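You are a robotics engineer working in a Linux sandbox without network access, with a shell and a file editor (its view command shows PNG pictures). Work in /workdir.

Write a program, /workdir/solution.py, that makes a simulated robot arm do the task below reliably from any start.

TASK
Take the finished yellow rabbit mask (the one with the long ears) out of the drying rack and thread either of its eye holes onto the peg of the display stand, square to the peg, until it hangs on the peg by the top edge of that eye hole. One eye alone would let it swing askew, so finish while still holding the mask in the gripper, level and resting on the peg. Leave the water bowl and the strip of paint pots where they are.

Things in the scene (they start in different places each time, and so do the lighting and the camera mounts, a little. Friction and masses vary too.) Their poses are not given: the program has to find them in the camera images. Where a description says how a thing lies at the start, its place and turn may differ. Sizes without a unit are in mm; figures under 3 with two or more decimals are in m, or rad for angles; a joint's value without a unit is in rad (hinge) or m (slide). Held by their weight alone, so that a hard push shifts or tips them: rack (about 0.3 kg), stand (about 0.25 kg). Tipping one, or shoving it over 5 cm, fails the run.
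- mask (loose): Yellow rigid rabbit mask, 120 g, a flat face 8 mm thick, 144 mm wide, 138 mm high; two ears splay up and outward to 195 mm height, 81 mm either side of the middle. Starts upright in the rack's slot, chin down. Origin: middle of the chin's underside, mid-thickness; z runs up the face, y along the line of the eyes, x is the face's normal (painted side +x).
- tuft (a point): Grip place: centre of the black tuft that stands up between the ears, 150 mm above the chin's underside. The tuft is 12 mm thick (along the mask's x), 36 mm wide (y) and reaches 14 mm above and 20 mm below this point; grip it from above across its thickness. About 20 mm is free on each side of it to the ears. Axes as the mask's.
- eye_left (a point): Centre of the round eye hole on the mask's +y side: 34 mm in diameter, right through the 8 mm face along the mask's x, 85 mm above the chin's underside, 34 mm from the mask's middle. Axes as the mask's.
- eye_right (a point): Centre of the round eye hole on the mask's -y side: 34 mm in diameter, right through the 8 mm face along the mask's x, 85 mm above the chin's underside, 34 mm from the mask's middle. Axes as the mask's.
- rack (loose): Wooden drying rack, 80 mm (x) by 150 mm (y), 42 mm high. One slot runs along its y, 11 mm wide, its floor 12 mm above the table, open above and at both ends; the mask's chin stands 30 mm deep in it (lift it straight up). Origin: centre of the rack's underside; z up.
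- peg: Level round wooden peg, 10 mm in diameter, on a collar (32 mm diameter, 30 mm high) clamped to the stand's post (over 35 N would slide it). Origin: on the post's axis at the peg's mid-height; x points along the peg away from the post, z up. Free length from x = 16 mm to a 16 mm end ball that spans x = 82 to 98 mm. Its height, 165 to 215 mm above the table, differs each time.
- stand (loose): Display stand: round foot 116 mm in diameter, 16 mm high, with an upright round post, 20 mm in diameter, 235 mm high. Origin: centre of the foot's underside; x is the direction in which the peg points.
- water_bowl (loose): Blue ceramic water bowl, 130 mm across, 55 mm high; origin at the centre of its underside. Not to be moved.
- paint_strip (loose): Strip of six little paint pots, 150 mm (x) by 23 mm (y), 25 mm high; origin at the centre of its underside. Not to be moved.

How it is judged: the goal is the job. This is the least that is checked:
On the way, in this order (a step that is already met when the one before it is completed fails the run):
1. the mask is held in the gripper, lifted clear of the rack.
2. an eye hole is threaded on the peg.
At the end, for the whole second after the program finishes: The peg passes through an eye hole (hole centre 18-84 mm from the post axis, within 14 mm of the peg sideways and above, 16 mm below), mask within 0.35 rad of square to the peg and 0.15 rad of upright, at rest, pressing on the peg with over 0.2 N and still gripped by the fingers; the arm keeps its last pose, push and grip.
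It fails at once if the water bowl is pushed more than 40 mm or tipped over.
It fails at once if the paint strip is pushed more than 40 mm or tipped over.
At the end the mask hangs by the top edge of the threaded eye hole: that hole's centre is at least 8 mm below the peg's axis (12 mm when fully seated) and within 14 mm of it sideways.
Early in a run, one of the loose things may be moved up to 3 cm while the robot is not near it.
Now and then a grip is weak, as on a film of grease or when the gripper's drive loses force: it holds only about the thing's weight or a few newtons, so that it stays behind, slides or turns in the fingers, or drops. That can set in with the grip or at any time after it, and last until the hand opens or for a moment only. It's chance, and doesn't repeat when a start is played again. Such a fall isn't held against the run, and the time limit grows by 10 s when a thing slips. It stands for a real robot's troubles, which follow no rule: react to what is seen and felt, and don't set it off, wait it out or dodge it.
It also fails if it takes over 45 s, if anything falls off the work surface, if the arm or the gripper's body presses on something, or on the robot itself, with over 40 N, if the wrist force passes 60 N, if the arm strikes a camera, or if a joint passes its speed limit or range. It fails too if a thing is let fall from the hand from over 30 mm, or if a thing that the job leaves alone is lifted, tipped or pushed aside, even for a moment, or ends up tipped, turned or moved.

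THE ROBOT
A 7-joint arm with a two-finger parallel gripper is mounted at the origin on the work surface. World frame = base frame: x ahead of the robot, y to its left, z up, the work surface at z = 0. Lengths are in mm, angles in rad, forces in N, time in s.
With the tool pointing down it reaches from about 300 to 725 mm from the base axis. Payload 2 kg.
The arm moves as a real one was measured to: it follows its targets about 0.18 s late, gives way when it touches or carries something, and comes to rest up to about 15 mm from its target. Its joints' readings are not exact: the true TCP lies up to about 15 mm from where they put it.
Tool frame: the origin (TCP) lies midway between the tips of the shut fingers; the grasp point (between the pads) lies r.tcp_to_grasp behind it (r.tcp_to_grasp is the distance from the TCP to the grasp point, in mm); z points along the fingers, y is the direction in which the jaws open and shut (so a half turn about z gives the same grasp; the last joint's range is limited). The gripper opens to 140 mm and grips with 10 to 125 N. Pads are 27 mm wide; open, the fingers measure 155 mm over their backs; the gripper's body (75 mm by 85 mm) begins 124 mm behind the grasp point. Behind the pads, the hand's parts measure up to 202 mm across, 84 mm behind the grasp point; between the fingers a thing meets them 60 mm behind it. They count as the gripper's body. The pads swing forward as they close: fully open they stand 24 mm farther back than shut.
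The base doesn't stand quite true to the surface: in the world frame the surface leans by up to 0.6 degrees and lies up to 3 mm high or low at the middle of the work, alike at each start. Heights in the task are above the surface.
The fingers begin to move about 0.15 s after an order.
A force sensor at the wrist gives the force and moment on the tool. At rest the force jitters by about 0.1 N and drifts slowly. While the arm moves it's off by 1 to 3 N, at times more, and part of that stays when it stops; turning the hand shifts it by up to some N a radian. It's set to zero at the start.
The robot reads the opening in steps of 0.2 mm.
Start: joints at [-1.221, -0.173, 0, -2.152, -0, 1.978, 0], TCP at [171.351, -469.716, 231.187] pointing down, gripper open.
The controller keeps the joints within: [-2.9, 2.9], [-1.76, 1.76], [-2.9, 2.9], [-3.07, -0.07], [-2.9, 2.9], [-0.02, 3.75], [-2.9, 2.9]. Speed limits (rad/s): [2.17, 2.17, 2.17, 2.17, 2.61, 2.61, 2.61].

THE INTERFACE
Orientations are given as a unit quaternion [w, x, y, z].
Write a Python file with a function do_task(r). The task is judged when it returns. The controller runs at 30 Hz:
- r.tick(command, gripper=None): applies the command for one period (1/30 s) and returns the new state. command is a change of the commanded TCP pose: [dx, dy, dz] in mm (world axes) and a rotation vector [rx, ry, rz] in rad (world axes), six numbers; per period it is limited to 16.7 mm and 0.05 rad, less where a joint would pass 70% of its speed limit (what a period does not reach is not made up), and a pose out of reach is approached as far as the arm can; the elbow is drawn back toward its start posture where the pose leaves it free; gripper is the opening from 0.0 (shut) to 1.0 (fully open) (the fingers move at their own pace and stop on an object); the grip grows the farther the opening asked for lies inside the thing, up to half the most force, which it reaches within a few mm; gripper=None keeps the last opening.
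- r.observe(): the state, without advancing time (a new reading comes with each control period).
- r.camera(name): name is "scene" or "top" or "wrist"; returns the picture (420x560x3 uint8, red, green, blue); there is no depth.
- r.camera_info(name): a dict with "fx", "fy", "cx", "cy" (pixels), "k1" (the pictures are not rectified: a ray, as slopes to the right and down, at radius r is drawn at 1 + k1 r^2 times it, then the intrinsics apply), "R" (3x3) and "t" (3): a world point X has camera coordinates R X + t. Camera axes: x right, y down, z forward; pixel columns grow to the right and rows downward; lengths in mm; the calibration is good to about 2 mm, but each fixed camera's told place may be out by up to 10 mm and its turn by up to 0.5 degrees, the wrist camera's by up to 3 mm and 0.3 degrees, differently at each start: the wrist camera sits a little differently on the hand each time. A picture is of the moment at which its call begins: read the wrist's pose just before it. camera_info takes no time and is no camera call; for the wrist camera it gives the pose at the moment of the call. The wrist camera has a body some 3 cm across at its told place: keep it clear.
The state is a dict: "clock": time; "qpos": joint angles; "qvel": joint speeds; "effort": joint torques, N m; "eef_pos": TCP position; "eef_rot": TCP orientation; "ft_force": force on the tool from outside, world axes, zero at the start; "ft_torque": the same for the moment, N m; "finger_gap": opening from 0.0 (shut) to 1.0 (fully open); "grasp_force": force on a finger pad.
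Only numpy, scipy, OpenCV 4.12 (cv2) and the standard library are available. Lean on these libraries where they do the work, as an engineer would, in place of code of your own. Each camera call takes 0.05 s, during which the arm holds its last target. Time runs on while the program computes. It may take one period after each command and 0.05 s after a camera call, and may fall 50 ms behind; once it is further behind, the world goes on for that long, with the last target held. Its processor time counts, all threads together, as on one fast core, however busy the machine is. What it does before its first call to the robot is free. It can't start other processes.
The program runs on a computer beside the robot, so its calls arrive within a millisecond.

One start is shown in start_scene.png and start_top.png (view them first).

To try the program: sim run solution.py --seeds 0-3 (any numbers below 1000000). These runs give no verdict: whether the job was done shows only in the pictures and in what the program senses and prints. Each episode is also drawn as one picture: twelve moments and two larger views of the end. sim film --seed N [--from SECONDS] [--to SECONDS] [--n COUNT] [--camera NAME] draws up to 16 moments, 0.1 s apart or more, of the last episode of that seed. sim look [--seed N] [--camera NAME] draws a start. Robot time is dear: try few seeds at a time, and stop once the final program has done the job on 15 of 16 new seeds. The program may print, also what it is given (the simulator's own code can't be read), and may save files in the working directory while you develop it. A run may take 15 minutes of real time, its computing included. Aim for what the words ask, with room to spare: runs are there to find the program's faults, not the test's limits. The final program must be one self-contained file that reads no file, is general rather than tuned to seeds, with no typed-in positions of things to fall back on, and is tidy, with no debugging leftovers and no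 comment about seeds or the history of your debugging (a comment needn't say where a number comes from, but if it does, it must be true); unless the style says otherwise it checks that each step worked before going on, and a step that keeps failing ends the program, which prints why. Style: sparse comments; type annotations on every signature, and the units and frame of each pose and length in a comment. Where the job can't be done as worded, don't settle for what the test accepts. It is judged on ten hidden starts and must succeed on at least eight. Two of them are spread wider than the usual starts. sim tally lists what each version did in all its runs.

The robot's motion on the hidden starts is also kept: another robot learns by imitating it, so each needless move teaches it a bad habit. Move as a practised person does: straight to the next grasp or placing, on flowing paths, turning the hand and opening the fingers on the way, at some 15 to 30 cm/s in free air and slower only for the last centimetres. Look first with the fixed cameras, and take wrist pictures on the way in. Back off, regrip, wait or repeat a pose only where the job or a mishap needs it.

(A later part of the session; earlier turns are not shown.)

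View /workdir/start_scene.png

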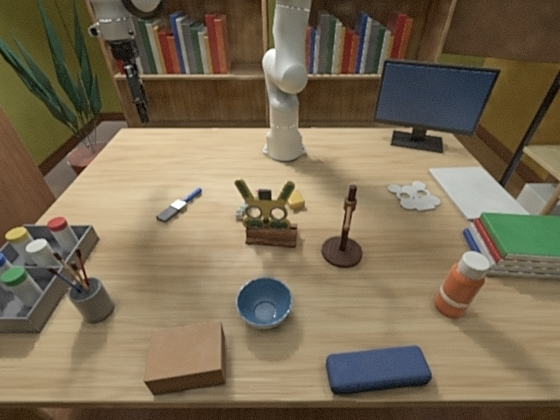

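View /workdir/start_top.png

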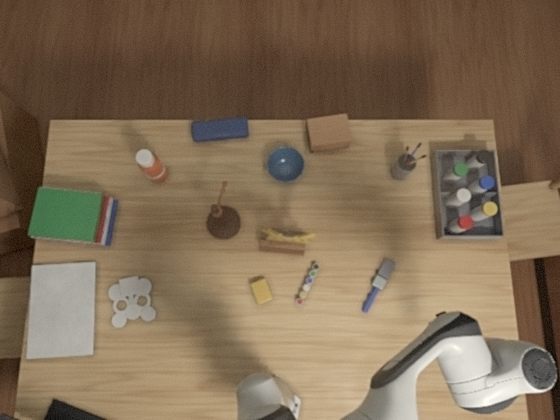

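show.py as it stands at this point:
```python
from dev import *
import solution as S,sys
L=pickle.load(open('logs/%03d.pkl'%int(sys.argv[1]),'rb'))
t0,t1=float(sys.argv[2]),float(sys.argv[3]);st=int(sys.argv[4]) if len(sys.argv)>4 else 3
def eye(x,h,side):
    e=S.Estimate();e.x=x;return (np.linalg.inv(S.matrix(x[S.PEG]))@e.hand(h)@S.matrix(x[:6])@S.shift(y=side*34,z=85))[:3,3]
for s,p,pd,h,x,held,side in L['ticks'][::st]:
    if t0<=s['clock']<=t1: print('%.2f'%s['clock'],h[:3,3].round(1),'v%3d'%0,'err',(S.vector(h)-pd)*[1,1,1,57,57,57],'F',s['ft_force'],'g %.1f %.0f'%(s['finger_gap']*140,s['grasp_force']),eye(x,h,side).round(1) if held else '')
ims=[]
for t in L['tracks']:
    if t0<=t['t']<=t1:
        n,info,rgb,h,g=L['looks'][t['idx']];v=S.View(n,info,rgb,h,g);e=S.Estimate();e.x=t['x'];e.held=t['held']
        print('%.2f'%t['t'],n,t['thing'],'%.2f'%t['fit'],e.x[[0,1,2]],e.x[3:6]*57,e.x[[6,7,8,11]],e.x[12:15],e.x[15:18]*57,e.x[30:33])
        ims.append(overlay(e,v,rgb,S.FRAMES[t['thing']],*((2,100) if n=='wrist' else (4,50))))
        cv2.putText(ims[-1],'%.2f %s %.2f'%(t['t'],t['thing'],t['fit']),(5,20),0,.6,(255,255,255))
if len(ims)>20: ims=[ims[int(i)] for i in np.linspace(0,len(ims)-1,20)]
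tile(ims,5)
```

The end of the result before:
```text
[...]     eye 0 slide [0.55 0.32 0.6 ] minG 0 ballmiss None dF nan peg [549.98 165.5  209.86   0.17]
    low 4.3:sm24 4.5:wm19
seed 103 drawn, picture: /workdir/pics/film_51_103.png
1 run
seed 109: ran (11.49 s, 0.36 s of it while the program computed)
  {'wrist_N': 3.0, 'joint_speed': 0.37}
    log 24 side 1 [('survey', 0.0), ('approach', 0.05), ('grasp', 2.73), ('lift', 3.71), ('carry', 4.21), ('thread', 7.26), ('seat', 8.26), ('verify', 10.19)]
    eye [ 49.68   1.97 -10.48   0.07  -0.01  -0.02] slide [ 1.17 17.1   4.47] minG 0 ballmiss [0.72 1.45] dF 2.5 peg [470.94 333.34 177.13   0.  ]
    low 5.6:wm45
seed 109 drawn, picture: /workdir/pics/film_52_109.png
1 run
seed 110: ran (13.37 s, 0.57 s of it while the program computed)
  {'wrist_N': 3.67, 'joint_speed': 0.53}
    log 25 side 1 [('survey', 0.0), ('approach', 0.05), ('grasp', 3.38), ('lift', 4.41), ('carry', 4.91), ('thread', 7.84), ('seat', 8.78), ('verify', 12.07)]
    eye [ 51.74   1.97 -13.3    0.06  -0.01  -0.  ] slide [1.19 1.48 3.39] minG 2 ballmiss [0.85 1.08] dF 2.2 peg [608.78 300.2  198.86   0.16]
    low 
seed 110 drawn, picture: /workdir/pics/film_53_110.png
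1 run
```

```bash
cd /workdir; wc -l solution.py; python3 show.py 23 3.4 5 1 | grep -v stand| cut -c1-140;  python3 show.py 25 8.5 13 3 | grep -v " stand" | cut -c1-140; python3 show.py 24 5 11 3 | grep -v " stand" | cut -c1-140
```

View /workdir/pics/film_51_103.png

View /workdir/z.png

```text
940 solution.py
3.42 [ 448.4 -225.7  139. ] v  0 err [-0.    0.73 -1.12  0.12  0.   -0.06] F [-0.41 -0.52 -0.23] g 45.6 0 
3.45 [ 448.5 -225.7  139. ] v  0 err [ 0.16  0.75 -0.98  0.1  -0.01 -0.05] F [-0.21 -0.7  -0.2 ] g 38.0 0 
3.48 [ 448.6 -225.7  139. ] v  0 err [ 0.29  0.74 -0.84  0.08 -0.02 -0.04] F [ 0.1  -0.47  0.2 ] g 29.8 0 
3.52 [ 448.8 -225.7  139.1] v  0 err [ 0.41  0.7  -0.73  0.06 -0.03 -0.03] F [-0.19 -0.62  0.1 ] g 21.4 0 
3.55 [ 448.8 -225.7  139.2] v  0 err [ 0.44  0.66 -0.67  0.05 -0.04 -0.02] F [-1.54 -0.61  0.3 ] g 13.2 0 
3.58 [ 449.3 -226.   139.6] v  0 err [ 0.99  0.41 -0.25 -0.01 -0.12 -0.02] F [ 1.5  -1.08  0.49] g 10.2 62 
3.62 [ 449.6 -226.1  139.6] v  0 err [ 1.21  0.3  -0.21 -0.03 -0.15 -0.01] F [ 0.2  -0.81 -1.01] g 10.4 62 [-176.8 -336.2 -112.7]
3.70 [ 449.4 -226.2  139.5] v  0 err [ 1.    0.15 -0.34 -0.03 -0.14 -0.01] F [ 0.13 -0.68 -0.45] g 10.4 62 [-176.6 -336.5 -112.8]
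3.73 [ 449.3 -226.3  139.5] v  0 err [ 0.95  0.11 -0.42 -0.02 -0.14 -0.02] F [ 0.07 -0.56 -0.55] g 10.4 62 [-176.7 -336.5 -112.8]
3.77 [ 449.3 -226.3  139.5] v  0 err [ 0.9   0.06 -0.61 -0.02 -0.14 -0.02] F [-0.5  -0.77 -0.61] g 13.4 0 [-176.7 -336.5 -112.8]
3.80 [ 449.2 -226.5  139.5] v  0 err [ 0.84 -0.07 -0.94 -0.03 -0.13 -0.01] F [ 0.42 -0.32  0.08] g 14.0 0 [-176.8 -336.7 -112.8]
3.83 [ 449.2 -226.6  139.6] v  0 err [ 0.79 -0.19 -1.53 -0.04 -0.13 -0.01] F [ 0.16 -0.39 -0.05] g 14.0 0 [-176.9 -336.8 -112.8]
3.92 [ 449.1 -226.7  139.6] v  0 err [ 0.74 -0.33 -4.37 -0.04 -0.15 -0.01] F [-0.16 -0.47  0.07] g 14.0 0 [-177.3 -337.3 -112.6]
3.95 [ 449.2 -226.7  139.7] v  0 err [ 0.75 -0.36 -6.82 -0.04 -0.15 -0.01] F [ 0.56 -0.8  -0.23] g 14.0 0 [-166.  -327.3 -112.3]
3.98 [ 449.3 -226.7  140.1] v  0 err [ 0.8  -0.45 -9.5  -0.05 -0.17 -0.01] F [-0.01 -0.4  -1.53] g 14.0 0 [-165.9 -327.3 -111.9]
4.02 [ 449.2 -226.7  141.2] v  0 err [  0.75  -0.56 -11.93  -0.07  -0.16  -0.02] F [-0.3  -0.56 -1.85] g 14.0 0 [-165.9 -327.4 -110.8]
4.05 [ 449.2 -226.8  143.3] v  0 err [  0.66  -0.71 -13.84  -0.09  -0.14  -0.02] F [-0.53 -0.69 -2.6 ] g 14.0 0 [-166.  -327.4 -108.7]
4.08 [ 449.2 -226.9  146.4] v  0 err [  0.57  -0.92 -15.08  -0.12  -0.11  -0.03] F [-0.29 -0.3  -2.31] g 14.0 0 [-166.  -327.6 -105.5]
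4.17 [ 449.2 -227.4  158.2] v  0 err [  0.5   -1.61 -13.48  -0.26  -0.03  -0.06] F [ 0.02 -0.99  0.17] g 14.0 0 [-166.  -328.1  -93.8]
4.20 [ 449.5 -227.6  163.8] v  0 err [  0.6   -2.06 -12.79  -0.37  -0.05  -0.08] F [-0.08 -1.08  0.19] g 14.0 0 [-165.9 -328.5  -88.3]
4.23 [ 449.7 -227.9  169.4] v  0 err [  0.61  -2.52 -11.96  -0.49  -0.09  -0.09] F [-0.37 -0.87 -0.11] g 14.0 0 [-165.7 -328.9  -82.7]
4.27 [ 449.8 -227.9  175.2] v  0 err [  0.34  -2.95 -10.89  -0.59  -0.1   -0.11] F [-0.44 -0.64 -0.34] g 14.0 0 [-165.6 -329.   -77. ]
4.30 [ 449.9 -227.8  181.1] v  0 err [-0.13 -3.42 -9.55 -0.67 -0.11 -0.11] F [-0.52 -0.86 -0.37] g 14.0 0 [-165.5 -329.   -71.1]
4.38 [ 450.9 -226.4  195.2] v  0 err [-1.91 -4.73 -6.74 -0.85 -0.13 -0.  ] F [ 0.04 -1.14  1.02] g 14.0 0 [-164.4 -327.9  -57.1]
4.42 [ 451.7 -225.5  200.1] v  0 err [-3.65 -6.32 -4.9  -0.92 -0.16  0.06] F [-0.31 -1.28  1.04] g 14.0 0 [-162.  -328.1  -52.4]
4.45 [ 452.8 -224.   204.4] v  0 err [-5.7  -8.13 -3.21 -0.97 -0.18  0.09] F [-1.2  -1.92  0.56] g 14.0 0 [-160.7 -326.9  -48.1]
4.48 [ 454.8 -221.7  208.2] v  0 err [-7.64 -9.7  -1.53 -0.98 -0.2   0.08] F [-1.45 -2.54 -0.23] g 14.0 0 [-158.3 -324.9  -44.3]
4.52 [ 457.7 -218.2  211.8] v  0 err [ -9.24 -10.82   0.24  -0.98  -0.23   0.07] F [-0.83 -3.07 -0.48] g 14.0 0 [-154.9 -322.   -40.7]
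4.55 [ 461.4 -213.7  215.1] v  0 err [-10.63 -11.44   2.    -0.99  -0.29   0.08] F [-1.41 -2.04  0.22] g 11.6 0 [-150.5 -318.1  -37.4]
4.63 [ 473.7 -198.4  221.7] v  0 err [-10.39  -8.29   5.25  -1.03  -0.49   0.19] F [ 0.62 -0.25  0.8 ] g 0.2 0 [-136.  -305.1  -30.9]
3.62 wrist mask 0.55 [   0.02    0.99 -127.26] [ 0.26 -0.04  0.03] [564.64 175.5  209.96   0.16] [-2.04  7.32 -0.14] [ 0.76  0.26 -0.15] [0.
3.83 scene mask 0.67 [   0.02    0.91 -127.23] [ 0.23 -0.06 -0.01] [564.54 175.47 209.99   0.16] [-2.81  6.82 -0.04] [ 0.76  0.06 -0.38] [0.
4.08 wrist mask 0.63 [   0.02    1.3  -127.14] [ 0.42 -0.04 -0.03] [550.53 165.16 209.72   0.17] [-3.16  6.82 -0.14] [ 0.7   0.05 -0.37] [0.
4.30 scene mask 0.24 [   0.02    1.3  -127.14] [ 0.42 -0.04 -0.03] [550.53 165.16 209.72   0.17] [-3.16  6.82 -0.14] [ 0.7   0.05 -0.37] [0.
4.55 wrist mask 0.19 [   0.02    1.31 -127.13] [ 0.42 -0.04 -0.03] [549.98 165.5  209.86   0.17] [-3.43  6.84 -0.11] [ 0.71  0.06 -0.35] [0.
8.56 [718.7 274.8 243.8] v  0 err [ 2.58  0.55 -0.64 -0.03 -0.55 -0.35] F [-0.89 -0.62 -0.6 ] g 12.0 2 [90.4 -0.2 -0.3]
8.66 [709.2 272.9 243.3] v  0 err [-0.02 -0.5  -1.26 -0.13 -0.18 -0.36] F [-0.76 -0.22 -1.19] g 12.0 2 [79.7 -0.9 -1.1]
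8.81 [701.3 271.7 243.9] v  0 err [ 0.25 -0.57 -0.08 -0.1  -0.08 -0.42] F [-0.87 -0.43 -1.06] g 12.0 2 [69.9 -0.9 -0.4]
8.91 [699.3 272.4 244.4] v  0 err [ 3.86  0.99  1.86  0.04 -0.24 -0.44] F [ 0.11 -0.76 -0.58] g 12.0 2 [68.   0.2  0.2]
9.06 [691.5 272.  243.3] v  0 err [ 4.52  1.78  4.81 -0.02  0.31 -0.37] F [-0.   -1.08 -1.29] g 12.0 2 [60.   0.4 -0.4]
9.16 [686.8 271.7 242.7] v  0 err [ 2.9   1.96  7.16 -0.06  0.4  -0.3 ] F [-0.87 -0.29 -0.97] g 12.0 2 [55.2  0.9 -1. ]
9.31 [681.6 270.6 242.3] v  0 err [-0.53  0.95  9.7  -0.14  0.26 -0.31] F [-1.12 -0.24 -0.81] g 12.0 2 [49.5  0.8 -1.2]
9.41 [679.4 269.1 241.8] v  0 err [-2.5  -0.65  9.97 -0.21  0.24 -0.39] F [-1.   -0.4  -0.65] g 12.0 2 [47.1 -0.4 -1.7]
9.56 [678.9 267.4 239.8] v  0 err [-3.07 -2.44  8.25 -0.19  0.24 -0.38] F [-0.46 -0.55 -1.28] g 12.0 2 [46.6 -2.4 -3.6]
9.66 [679.5 267.1 238.2] v  0 err [-2.62 -2.7   6.71 -0.15  0.22 -0.29] F [-0.64 -0.59 -1.27] g 12.0 2 [47.1 -2.7 -5.2]
9.81 [680.  268.  236.6] v  0 err [-2.21 -1.9   5.14 -0.1   0.13 -0.14] F [-0.75 -0.27 -1.17] g 12.0 2 [47.6 -1.9 -6.8]
9.91 [679.9 268.7 235.9] v  0 err [-2.31 -1.28  4.55 -0.11  0.08 -0.08] F [-0.88 -0.29 -0.75] g 12.0 2 [47.6 -1.2 -7.4]
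10.06 [679.8 269.2 235.3] v  0 err [-2.35 -0.94  3.98 -0.11  0.03 -0.04] F [-0.66 -0.21 -1.06] g 12.0 2 [47.5 -0.7 -8.2]
10.16 [679.9 269.  234.8] v  0 err [-2.21 -1.11  3.55 -0.1   0.03 -0.04] F [-0.83 -0.55 -1.42] g 12.0 2 [47.6 -0.8 -8.7]
10.26 [680.2 268.7 234.4] v  0 err [-1.95 -1.39  3.11 -0.07  0.02 -0.04] F [-0.88 -0.48 -1.19] g 12.0 2 [47.9 -1.1 -9.1]
10.41 [680.7 268.8 233.2] v  0 err [-1.5  -1.35  1.82 -0.04  0.02 -0.04] F [-0.78 -0.57 -0.81] g 12.0 2 [ 48.2  -1.1 -10. ]
10.51 [680.9 269.1 232. ] v  0 err [-1.32 -1.02  0.61 -0.04  0.03 -0.03] F [-0.57 -0.61 -0.97] g 12.0 2 [ 48.4  -0.8 -11.2]
10.66 [681.5 269.6 230.6] v  0 err [-0.8  -0.58 -0.74 -0.05 -0.01 -0.  ] F [-1.02 -0.92  0.15] g 12.0 2 [ 49.2  -0.4 -12.7]
10.76 [681.7 269.7 230.6] v  0 err [-0.58 -0.39 -0.76 -0.02 -0.04  0.01] F [-1.   -1.02  0.21] g 12.0 2 [ 49.4  -0.2 -12.7]
10.91 [682.  269.9 230.5] v  0 err [-0.25 -0.22 -0.84  0.01 -0.09  0.02] F [-1.09 -0.93  0.48] g 12.0 2 [ 49.8   0.2 -12.6]
11.01 [682.2 269.8 230.3] v  0 err [-0.04 -0.29 -1.06 -0.   -0.11  0.02] F [-0.97 -1.07  0.39] g 12.0 2 [ 50.    0.1 -12.8]
11.16 [682.6 269.5 229.7] v  0 err [ 0.36 -0.6  -1.66 -0.03 -0.15  0.02] F [-0.91 -1.21  0.85] g 12.0 2 [ 50.5  -0.7 -13.2]
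11.26 [682.8 269.3 229.3] v  0 err [ 0.56 -0.81 -2.04 -0.05 -0.16  0.02] F [-0.85 -1.01  1.14] g 12.0 2 [ 50.6  -1.  -13.6]
11.41 [683.1 269.1 228.8] v  0 err [ 0.84 -1.06 -2.6  -0.07 -0.18  0.01] F [-1.09 -0.61  0.94] g 12.0 2 [ 50.9   2.2 -12.2]
11.51 [683.2 268.9 228.5] v  0 err [ 0.95 -1.19 -2.82 -0.08 -0.19  0.01] F [-1.23 -1.04  0.82] g 12.0 2 [ 51.    2.  -12.5]
11.66 [683.3 268.9 228.4] v  0 err [ 1.05 -1.22 -3.   -0.09 -0.2   0.01] F [-0.73 -1.1   0.94] g 12.0 2 [ 51.2   1.7 -12.3]
11.76 [683.5 268.9 228.1] v  0 err [ 1.18 -1.2  -3.23 -0.09 -0.22  0.01] F [-0.43 -1.09  0.76] g 12.0 2 [ 51.2   1.5 -12.6]
11.86 [683.6 268.9 227.8] v  0 err [ 1.33 -1.23 -3.55 -0.1  -0.24  0.01] F [-0.84 -1.12  0.73] g 12.0 2 [ 51.4   1.4 -12.9]
12.01 [683.8 268.8 227.4] v  0 err [ 1.5  -1.33 -3.94 -0.11 -0.25  0.  ] F [-0.75 -1.3   1.09] g 12.0 2 [ 51.7   2.  -13.2]
8.66 scene mask 0.75 [  -0.07   -1.76 -129.13] [-0.58 -0.12 -0.06] [608.44 300.3  198.48   0.16] [-18.62   5.77  -1.62] [0.31 2.17 0.06] [-0
8.91 wrist mask 0.89 [  -0.07   -1.83 -128.87] [-0.6  -0.12 -0.08] [608.49 300.27 198.48   0.16] [-18.58   5.75  -1.7 ] [0.31 2.16 0.07] [-0
9.19 scene mask 0.72 [  -0.08   -1.81 -128.89] [-0.59 -0.12 -0.08] [608.52 300.21 198.6    0.16] [-18.67   5.45  -0.87] [0.24 2.12 0.02] [-0
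9.44 wrist mask 0.89 [  -0.08   -1.94 -129.17] [-0.6  -0.12 -0.1 ] [608.53 300.22 198.6    0.16] [-18.7    5.52  -0.84] [0.24 2.12 0.03] [-0
9.72 scene mask 0.75 [  -0.09   -2.02 -129.31] [-0.63 -0.12 -0.09] [608.57 300.27 198.61   0.16] [-18.51   5.33  -0.34] [0.2  1.98 0.06] [-0
9.97 wrist mask 0.83 [  -0.09   -2.08 -129.48] [-0.62 -0.12 -0.11] [608.59 300.29 198.61   0.16] [-18.51   5.37  -0.33] [0.2  1.98 0.06] [-0
10.26 scene mask 0.74 [  -0.09   -2.03 -129.37] [-0.61 -0.12 -0.11] [608.61 300.28 198.75   0.16] [-18.67   5.41  -0.09] [0.22 1.95 0.06] [-
10.51 wrist mask 0.85 [  -0.09   -2.07 -129.5 ] [-0.62 -0.12 -0.13] [608.62 300.29 198.75   0.16] [-18.65   5.43  -0.08] [0.22 1.95 0.06] [-
10.79 scene mask 0.74 [  -0.09   -1.77 -129.49] [-0.51 -0.12 -0.13] [608.66 300.25 198.75   0.16] [-18.58   5.65   0.04] [0.25 1.91 0.05] [-
11.04 wrist mask 0.77 [  -0.09   -1.81 -129.24] [-0.37 -0.13 -0.14] [608.67 300.27 198.75   0.16] [-18.54   5.66  -0.01] [0.25 1.9  0.05] [-
11.32 scene mask 0.75 [  -0.09    5.72 -128.95] [ 2.35 -0.13 -0.13] [608.7  300.26 198.82   0.16] [-18.45   5.56   0.08] [0.24 1.88 0.03] [-
11.57 wrist mask 0.71 [  -0.08    5.35 -128.6 ] [ 2.37 -0.13 -0.14] [608.73 300.27 198.82   0.16] [-18.34   5.64   0.05] [0.25 1.87 0.04] [-
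11.86 scene mask 0.67 [  -0.08    6.5  -128.71] [ 2.76 -0.13 -0.13] [608.78 300.2  198.86   0.16] [-18.23   5.6    0.04] [0.26 1.84 0.08] [-
5.04 [485.8 -99.4 218.8] v  0 err [-11.31 -12.89   3.13  -0.92  -0.57  -0.11] F [ 0.95  0.64 -2.28] g 10.2 62 [   3.8 -395.1   -2.7]
5.14 [495.8 -75.4 219.1] v  0 err [-12.25 -13.49   2.92  -0.79  -0.6   -0.22] F [-0.69 -0.38 -1.03] g 10.2 62 [  13.8 -371.    -2.3]
5.29 [514.5 -31.9 219.4] v  0 err [-9.28 -5.28  2.64 -0.18 -0.62 -0.12] F [ 0.63  0.16 -2.05] g 10.2 62 [  32.3 -327.3   -1.5]
5.44 [530.6   5.1 219.8] v  0 err [-10.38  -7.03   2.29   0.09  -0.51  -0.27] F [ 1.82  2.34 -0.18] g 13.0 0 [  45.5 -290.6   -1.2]
5.54 [539.8  26.  219.6] v  0 err [-12.11 -10.84   1.63   0.13  -0.37  -0.43] F [ 0.1   0.26 -1.41] g 8.8 63 [  55.  -270.    -1.3]
5.69 [557.9  63.8 220.8] v  0 err [-9.73 -8.26  2.26 -0.04 -0.35 -0.16] F [ 0.25  1.26 -1.43] g 8.8 63 [  72.6 -232.6   -0.2]
5.84 [572.9  99.4 220.5] v  0 err [-11.66 -10.02   1.     0.09  -0.17  -0.32] F [ 0.47 -0.21 -1.92] g 8.8 63 [  89.6 -197.1  -14.2]
5.94 [583.2 119.9 221.4] v  0 err [-12.79 -14.88   0.1   -0.05  -0.06  -0.4 ] F [ 0.22 -0.98 -1.93] g 8.8 63 [  99.6 -176.8  -13.3]
6.09 [600.9 159.9 226.5] v  0 err [-8.25 -7.28  0.   -0.01 -0.1  -0.02] F [-0.03  0.31 -1.46] g 8.8 63 [ 115.  -136.6  -10. ]
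6.24 [611.1 193.1 231.2] v  0 err [-5.35 -3.35 -1.91  0.23  0.15  0.08] F [ 0.69  2.55 -0.67] g 9.6 49 [ 123.3 -103.1   -5.2]
6.34 [614.4 209.3 233.4] v  0 err [-2.78 -2.76 -1.19  0.37  0.32  0.14] F [-0.02  0.5  -1.41] g 9.8 46 [126.7 -86.9  -2.9]
6.49 [617.  232.6 235.5] v  0 err [-0.14 -1.    0.22  0.38  0.42  0.12] F [ 0.01  1.7  -0.89] g 9.8 46 [129.8 -63.7  -0.5]
6.59 [617.4 246.3 235.9] v  0 err [ 0.03 -2.02  0.18  0.36  0.48  0.12] F [ 0.03  0.37 -0.72] g 9.8 46 [133.7 -51.3   3.8]
6.69 [617.4 259.  236.1] v  0 err [ 0.16 -2.74  0.02  0.31  0.48  0.07] F [ 0.37  0.64 -0.98] g 9.8 46 [134.  -38.7   4. ]
6.84 [616.7 275.6 235.7] v  0 err [ 0.94 -2.57 -0.08  0.23  0.42  0.07] F [ 0.08  0.7  -1.26] g 9.8 46 [133.5 -23.    2.7]
6.94 [614.9 284.6 234.9] v  0 err [ 1.44 -0.52 -0.05  0.12  0.38  0.04] F [ 0.03  1.17 -0.95] g 9.8 46 [132.  -14.    1.8]
7.09 [611.  293.3 233.5] v  0 err [ 1.02  0.11 -0.19 -0.28  0.39  0.1 ] F [-0.12  1.07 -1.06] g 9.8 46 [127.4  -3.9   0.3]
7.19 [609.8 295.4 232.8] v  0 err [ 2.22 -1.09 -0.44 -0.55  0.39  0.11] F [-0.58  1.26 -1.19] g 9.8 46 [126.4  -2.   -0.6]
7.34 [610.6 295.3 231.9] v  0 err [ 6.48 -2.9  -1.09 -0.88  0.24  0.12] F [-0.29  0.35 -0.87] g 9.8 46 [127.3  -2.6  -2.1]
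7.44 [611.4 295.9 232.2] v  0 err [ 9.65 -1.93 -0.73 -0.85  0.05  0.16] F [ 0.35  0.43 -1.12] g 9.8 46 [128.3  -2.   -1.7]
7.59 [606.6 299.  233.5] v  0 err [ 9.38  1.81  0.57 -0.31 -0.    0.15] F [ 0.11  0.88 -1.29] g 9.8 46 [123.8   1.7   0. ]
7.69 [600.6 299.5 234.6] v  0 err [ 8.45  2.61  1.59 -0.2   0.03  0.17] F [ 0.47  0.18 -1.11] g 9.8 46 [117.7   2.    1.5]
7.79 [593.1 299.2 235. ] v  0 err [ 7.19  2.26  1.95 -0.2   0.05  0.14] F [ 0.41  0.36 -1.19] g 9.8 46 [110.1   1.7   1.9]
7.94 [580.7 298.1 234.7] v  0 err [ 5.66  1.08  1.64 -0.26  0.06  0.08] F [-0.04  1.1  -1.34] g 9.8 46 [97.5  0.4  1.4]
8.04 [572.3 297.7 234.1] v  0 err [ 4.22  0.63  1.04 -0.22  0.07  0.04] F [-0.36  0.43 -1.24] g 9.8 46 [89.1  0.1  0.8]
8.19 [559.6 297.1 233.2] v  0 err [ 1.2  -0.16  0.38 -0.22  0.07  0.01] F [-0.84  0.33 -1.04] g 9.8 46 [76.3 -0.9  0.5]
8.29 [553.3 296.5 232.9] v  0 err [ 1.3  -0.91  0.87 -0.25  0.   -0.01] F [ 0.25  0.26 -1.38] g 9.8 46 [70.1 -1.6  0.1]
8.44 [544.7 296.1 230.8] v  0 err [ 2.46 -1.4   1.56 -0.19 -0.03 -0.03] F [ 0.24  0.24 -0.8 ] g 9.8 46 [61.5 -2.2 -2.4]
8.54 [539.3 296.2 229.1] v  0 err [ 1.7  -1.41  2.53 -0.17 -0.01 -0.03] F [ 0.39  0.53 -1.26] g 9.8 46 [56.  -2.1 -4.1]
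8.69 [532.6 296.7 227.1] v  0 err [-1.22 -1.17  4.15 -0.15 -0.02 -0.01] F [-0.55  0.42 -1.27] g 9.8 46 [49.5 -1.7 -5.7]
8.79 [531.  296.6 226.2] v  0 err [-2.31 -1.43  4.63 -0.16 -0.09 -0.01] F [-0.22  0.71 -1.21] g 9.8 46 [47.5 -2.8 -6.1]
8.89 [531.3 296.2 225.2] v  0 err [-2.03 -1.94  4.19 -0.13 -0.14 -0.12] F [ 0.1   0.21 -1.28] g 9.8 46 [47.8 -3.1 -7. ]
9.04 [531.9 295.5 224.1] v  0 err [-1.59 -3.05  3.52 -0.11 -0.18 -0.41] F [ 0.48  0.54 -1.49] g 9.8 46 [48.7 -3.5 -8.4]
9.14 [531.9 295.9 224. ] v  0 err [-1.8  -2.96  3.58 -0.09 -0.2  -0.52] F [ 0.51  0.2  -1.32] g 9.8 46 [48.7 -3.1 -8.5]
9.29 [531.4 297.1 223.8] v  0 err [-2.39 -1.87  3.52 -0.07 -0.22 -0.52] F [ 0.13  0.75 -0.85] g 9.8 46 [48.2 -2.2 -8.3]
9.39 [531.2 297.5 223.5] v  0 err [-2.56 -1.38  3.13 -0.07 -0.21 -0.5 ] F [ 0.24  0.57 -0.94] g 9.8 46 [48.  -1.7 -8.6]
9.54 [531.7 297.5 222.1] v  0 err [-2.1  -1.51  1.87 -0.09 -0.2  -0.61] F [-0.11  0.31  0.21] g 9.8 46 [ 48.6  -1.7 -10.5]
9.64 [532.1 297.1 221.6] v  0 err [-1.72 -1.86  1.39 -0.09 -0.19 -0.7 ] F [-0.31  0.29  0.81] g 9.8 46 [ 49.  -2. -11.]
9.79 [532.5 296.9 220.9] v  0 err [-1.28 -2.14  0.7  -0.09 -0.18 -0.78] F [-0.31  0.44  1.01] g 9.8 46 [ 49.4  -2.8 -11.3]
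9.94 [532.8 296.8 220.6] v  0 err [-1.07 -2.19  0.37 -0.11 -0.19 -0.8 ] F [-0.31 -0.06  1.15] g 9.8 46 [ 49.7   2.1 -11. ]
10.04 [532.8 296.8 220.5] v  0 err [-1.04 -2.19  0.31 -0.11 -0.2  -0.82] F [0.16 0.12 1.36] g 9.8 46 [ 49.7   2.1 -11.1]
10.19 [532.8 296.8 220.4] v  0 err [-1.   -2.19  0.24 -0.12 -0.2  -0.85] F [-0.03  0.19  1.2 ] g 9.8 46 [ 49.7   2.  -10.5]
5.14 wrist mask 0.98 [   0.15   -2.56 -126.3 ] [-0.67 -0.05 -0.11] [472.18 331.19 177.05   0.02] [-9.61  4.18 -2.22] [0.95 1.28 0.35] [ 2.55
5.36 scene mask 0.69 [   0.14   -2.55 -126.31] [-0.68 -0.05 -0.12] [472.22 331.26 177.07   0.02] [-12.09   3.76  -2.37] [0.86 1.72 0.2 ] [ 2
5.61 wrist mask 0.45 [   0.15   -2.27 -126.51] [-0.47 -0.06 -0.11] [471.79 331.66 177.06   0.01] [-12.34   3.83  -2.39] [0.82 1.76 0.19] [ 2
5.69 scene mask 0.73 [   0.15   -2.5  -138.6 ] [-0.82 -0.06 -0.11] [471.54 331.62 177.1    0.01] [-10.48   3.55  -3.93] [0.81 1.61 0.17] [ 2
5.94 wrist mask 0.83 [   0.14   -1.72 -141.56] [-0.58 -0.04 -0.11] [471.39 332.01 176.98   0.01] [-12.47   3.53  -2.96] [0.72 1.8  0.12] [ 2
6.16 scene mask 0.69 [   0.14   -1.75 -141.59] [-0.6  -0.04 -0.12] [471.44 332.01 176.98   0.01] [-13.95   3.61  -2.97] [ 0.69  2.07 -0.03] 
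6.41 wrist mask 0.76 [   0.14   -1.48 -141.32] [-0.5  -0.03 -0.1 ] [471.18 332.27 176.98   0.01] [-13.91   3.64  -3.02] [ 0.66  2.08 -0.06] 
6.69 scene mask 0.70 [   0.14   -1.75 -142.1 ] [-0.53 -0.04 -0.11] [469.86 332.82 176.44   0.01] [-11.95   1.81   0.58] [0.38 2.24 0.25] [ 2
6.94 wrist mask 0.73 [   0.14   -1.69 -141.77] [-0.51 -0.05 -0.1 ] [469.91 332.78 176.45   0.01] [-11.8    1.72   0.5 ] [0.37 2.23 0.25] [ 2
7.26 scene mask 0.70 [   0.14   -1.7  -142.08] [-0.5  -0.05 -0.09] [470.26 332.74 176.86  -0.  ] [-12.55   1.73   0.57] [0.24 2.3  0.18] [ 2
7.51 wrist mask 0.78 [   0.14   -1.66 -141.93] [-0.5  -0.04 -0.09] [470.29 332.72 176.86  -0.  ] [-12.51   1.69   0.53] [0.24 2.3  0.18] [ 2
7.83 scene mask 0.67 [   0.14   -1.55 -142.05] [-0.44 -0.04 -0.08] [470.33 332.71 176.66  -0.  ] [-12.91   1.51   0.5 ] [0.14 2.35 0.17] [ 2
8.07 wrist mask 0.85 [   0.14   -1.61 -141.68] [-0.42 -0.04 -0.08] [470.42 332.65 176.66  -0.  ] [-12.78   1.43   0.42] [0.14 2.35 0.18] [ 2
8.36 scene mask 0.71 [   0.14   -1.63 -141.93] [-0.41 -0.04 -0.08] [470.53 332.68 176.82  -0.  ] [-12.88   1.02   0.68] [-0.    2.23  0.26] 
8.61 wrist mask 0.86 [   0.14   -1.79 -141.44] [-0.43 -0.03 -0.09] [470.64 332.6  176.83  -0.  ] [-12.73   0.95   0.54] [-0.    2.21  0.27] 
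8.89 scene mask 0.69 [   0.14   -1.72 -141.74] [-0.39 -0.03 -0.08] [470.69 332.88 176.86  -0.  ] [-13.16   0.69   1.2 ] [-0.05  2.18  0.04] 
9.14 wrist mask 0.82 [   0.14   -1.85 -141.45] [-0.44 -0.02 -0.09] [470.77 332.83 176.87  -0.  ] [-13.09   0.65   1.1 ] [-0.05  2.18  0.05] 
9.43 scene mask 0.68 [   0.14   -1.85 -141.89] [-0.43 -0.03 -0.09] [470.81 333.1  176.95   0.  ] [-13.05   0.82   1.32] [-0.04  2.09 -0.04] 
9.68 wrist mask 0.59 [   0.14   -1.86 -141.66] [-0.21 -0.03 -0.1 ] [470.81 333.13 176.95   0.  ] [-13.04   0.84   1.27] [-0.04  2.09 -0.05] 
9.79 scene mask 0.72 [   0.15    8.31 -143.15] [ 3.35 -0.03 -0.1 ] [470.84 333.26 177.04   0.  ] [-13.14   0.97   1.55] [-0.03  2.06 -0.06] 
10.04 wrist mask 0.82 [   0.14    8.86 -142.44] [ 3.64 -0.03 -0.1 ] [470.9  333.35 177.04   0.  ] [-13.06   0.98   1.36] [-0.04  2.05 -0.08]
```

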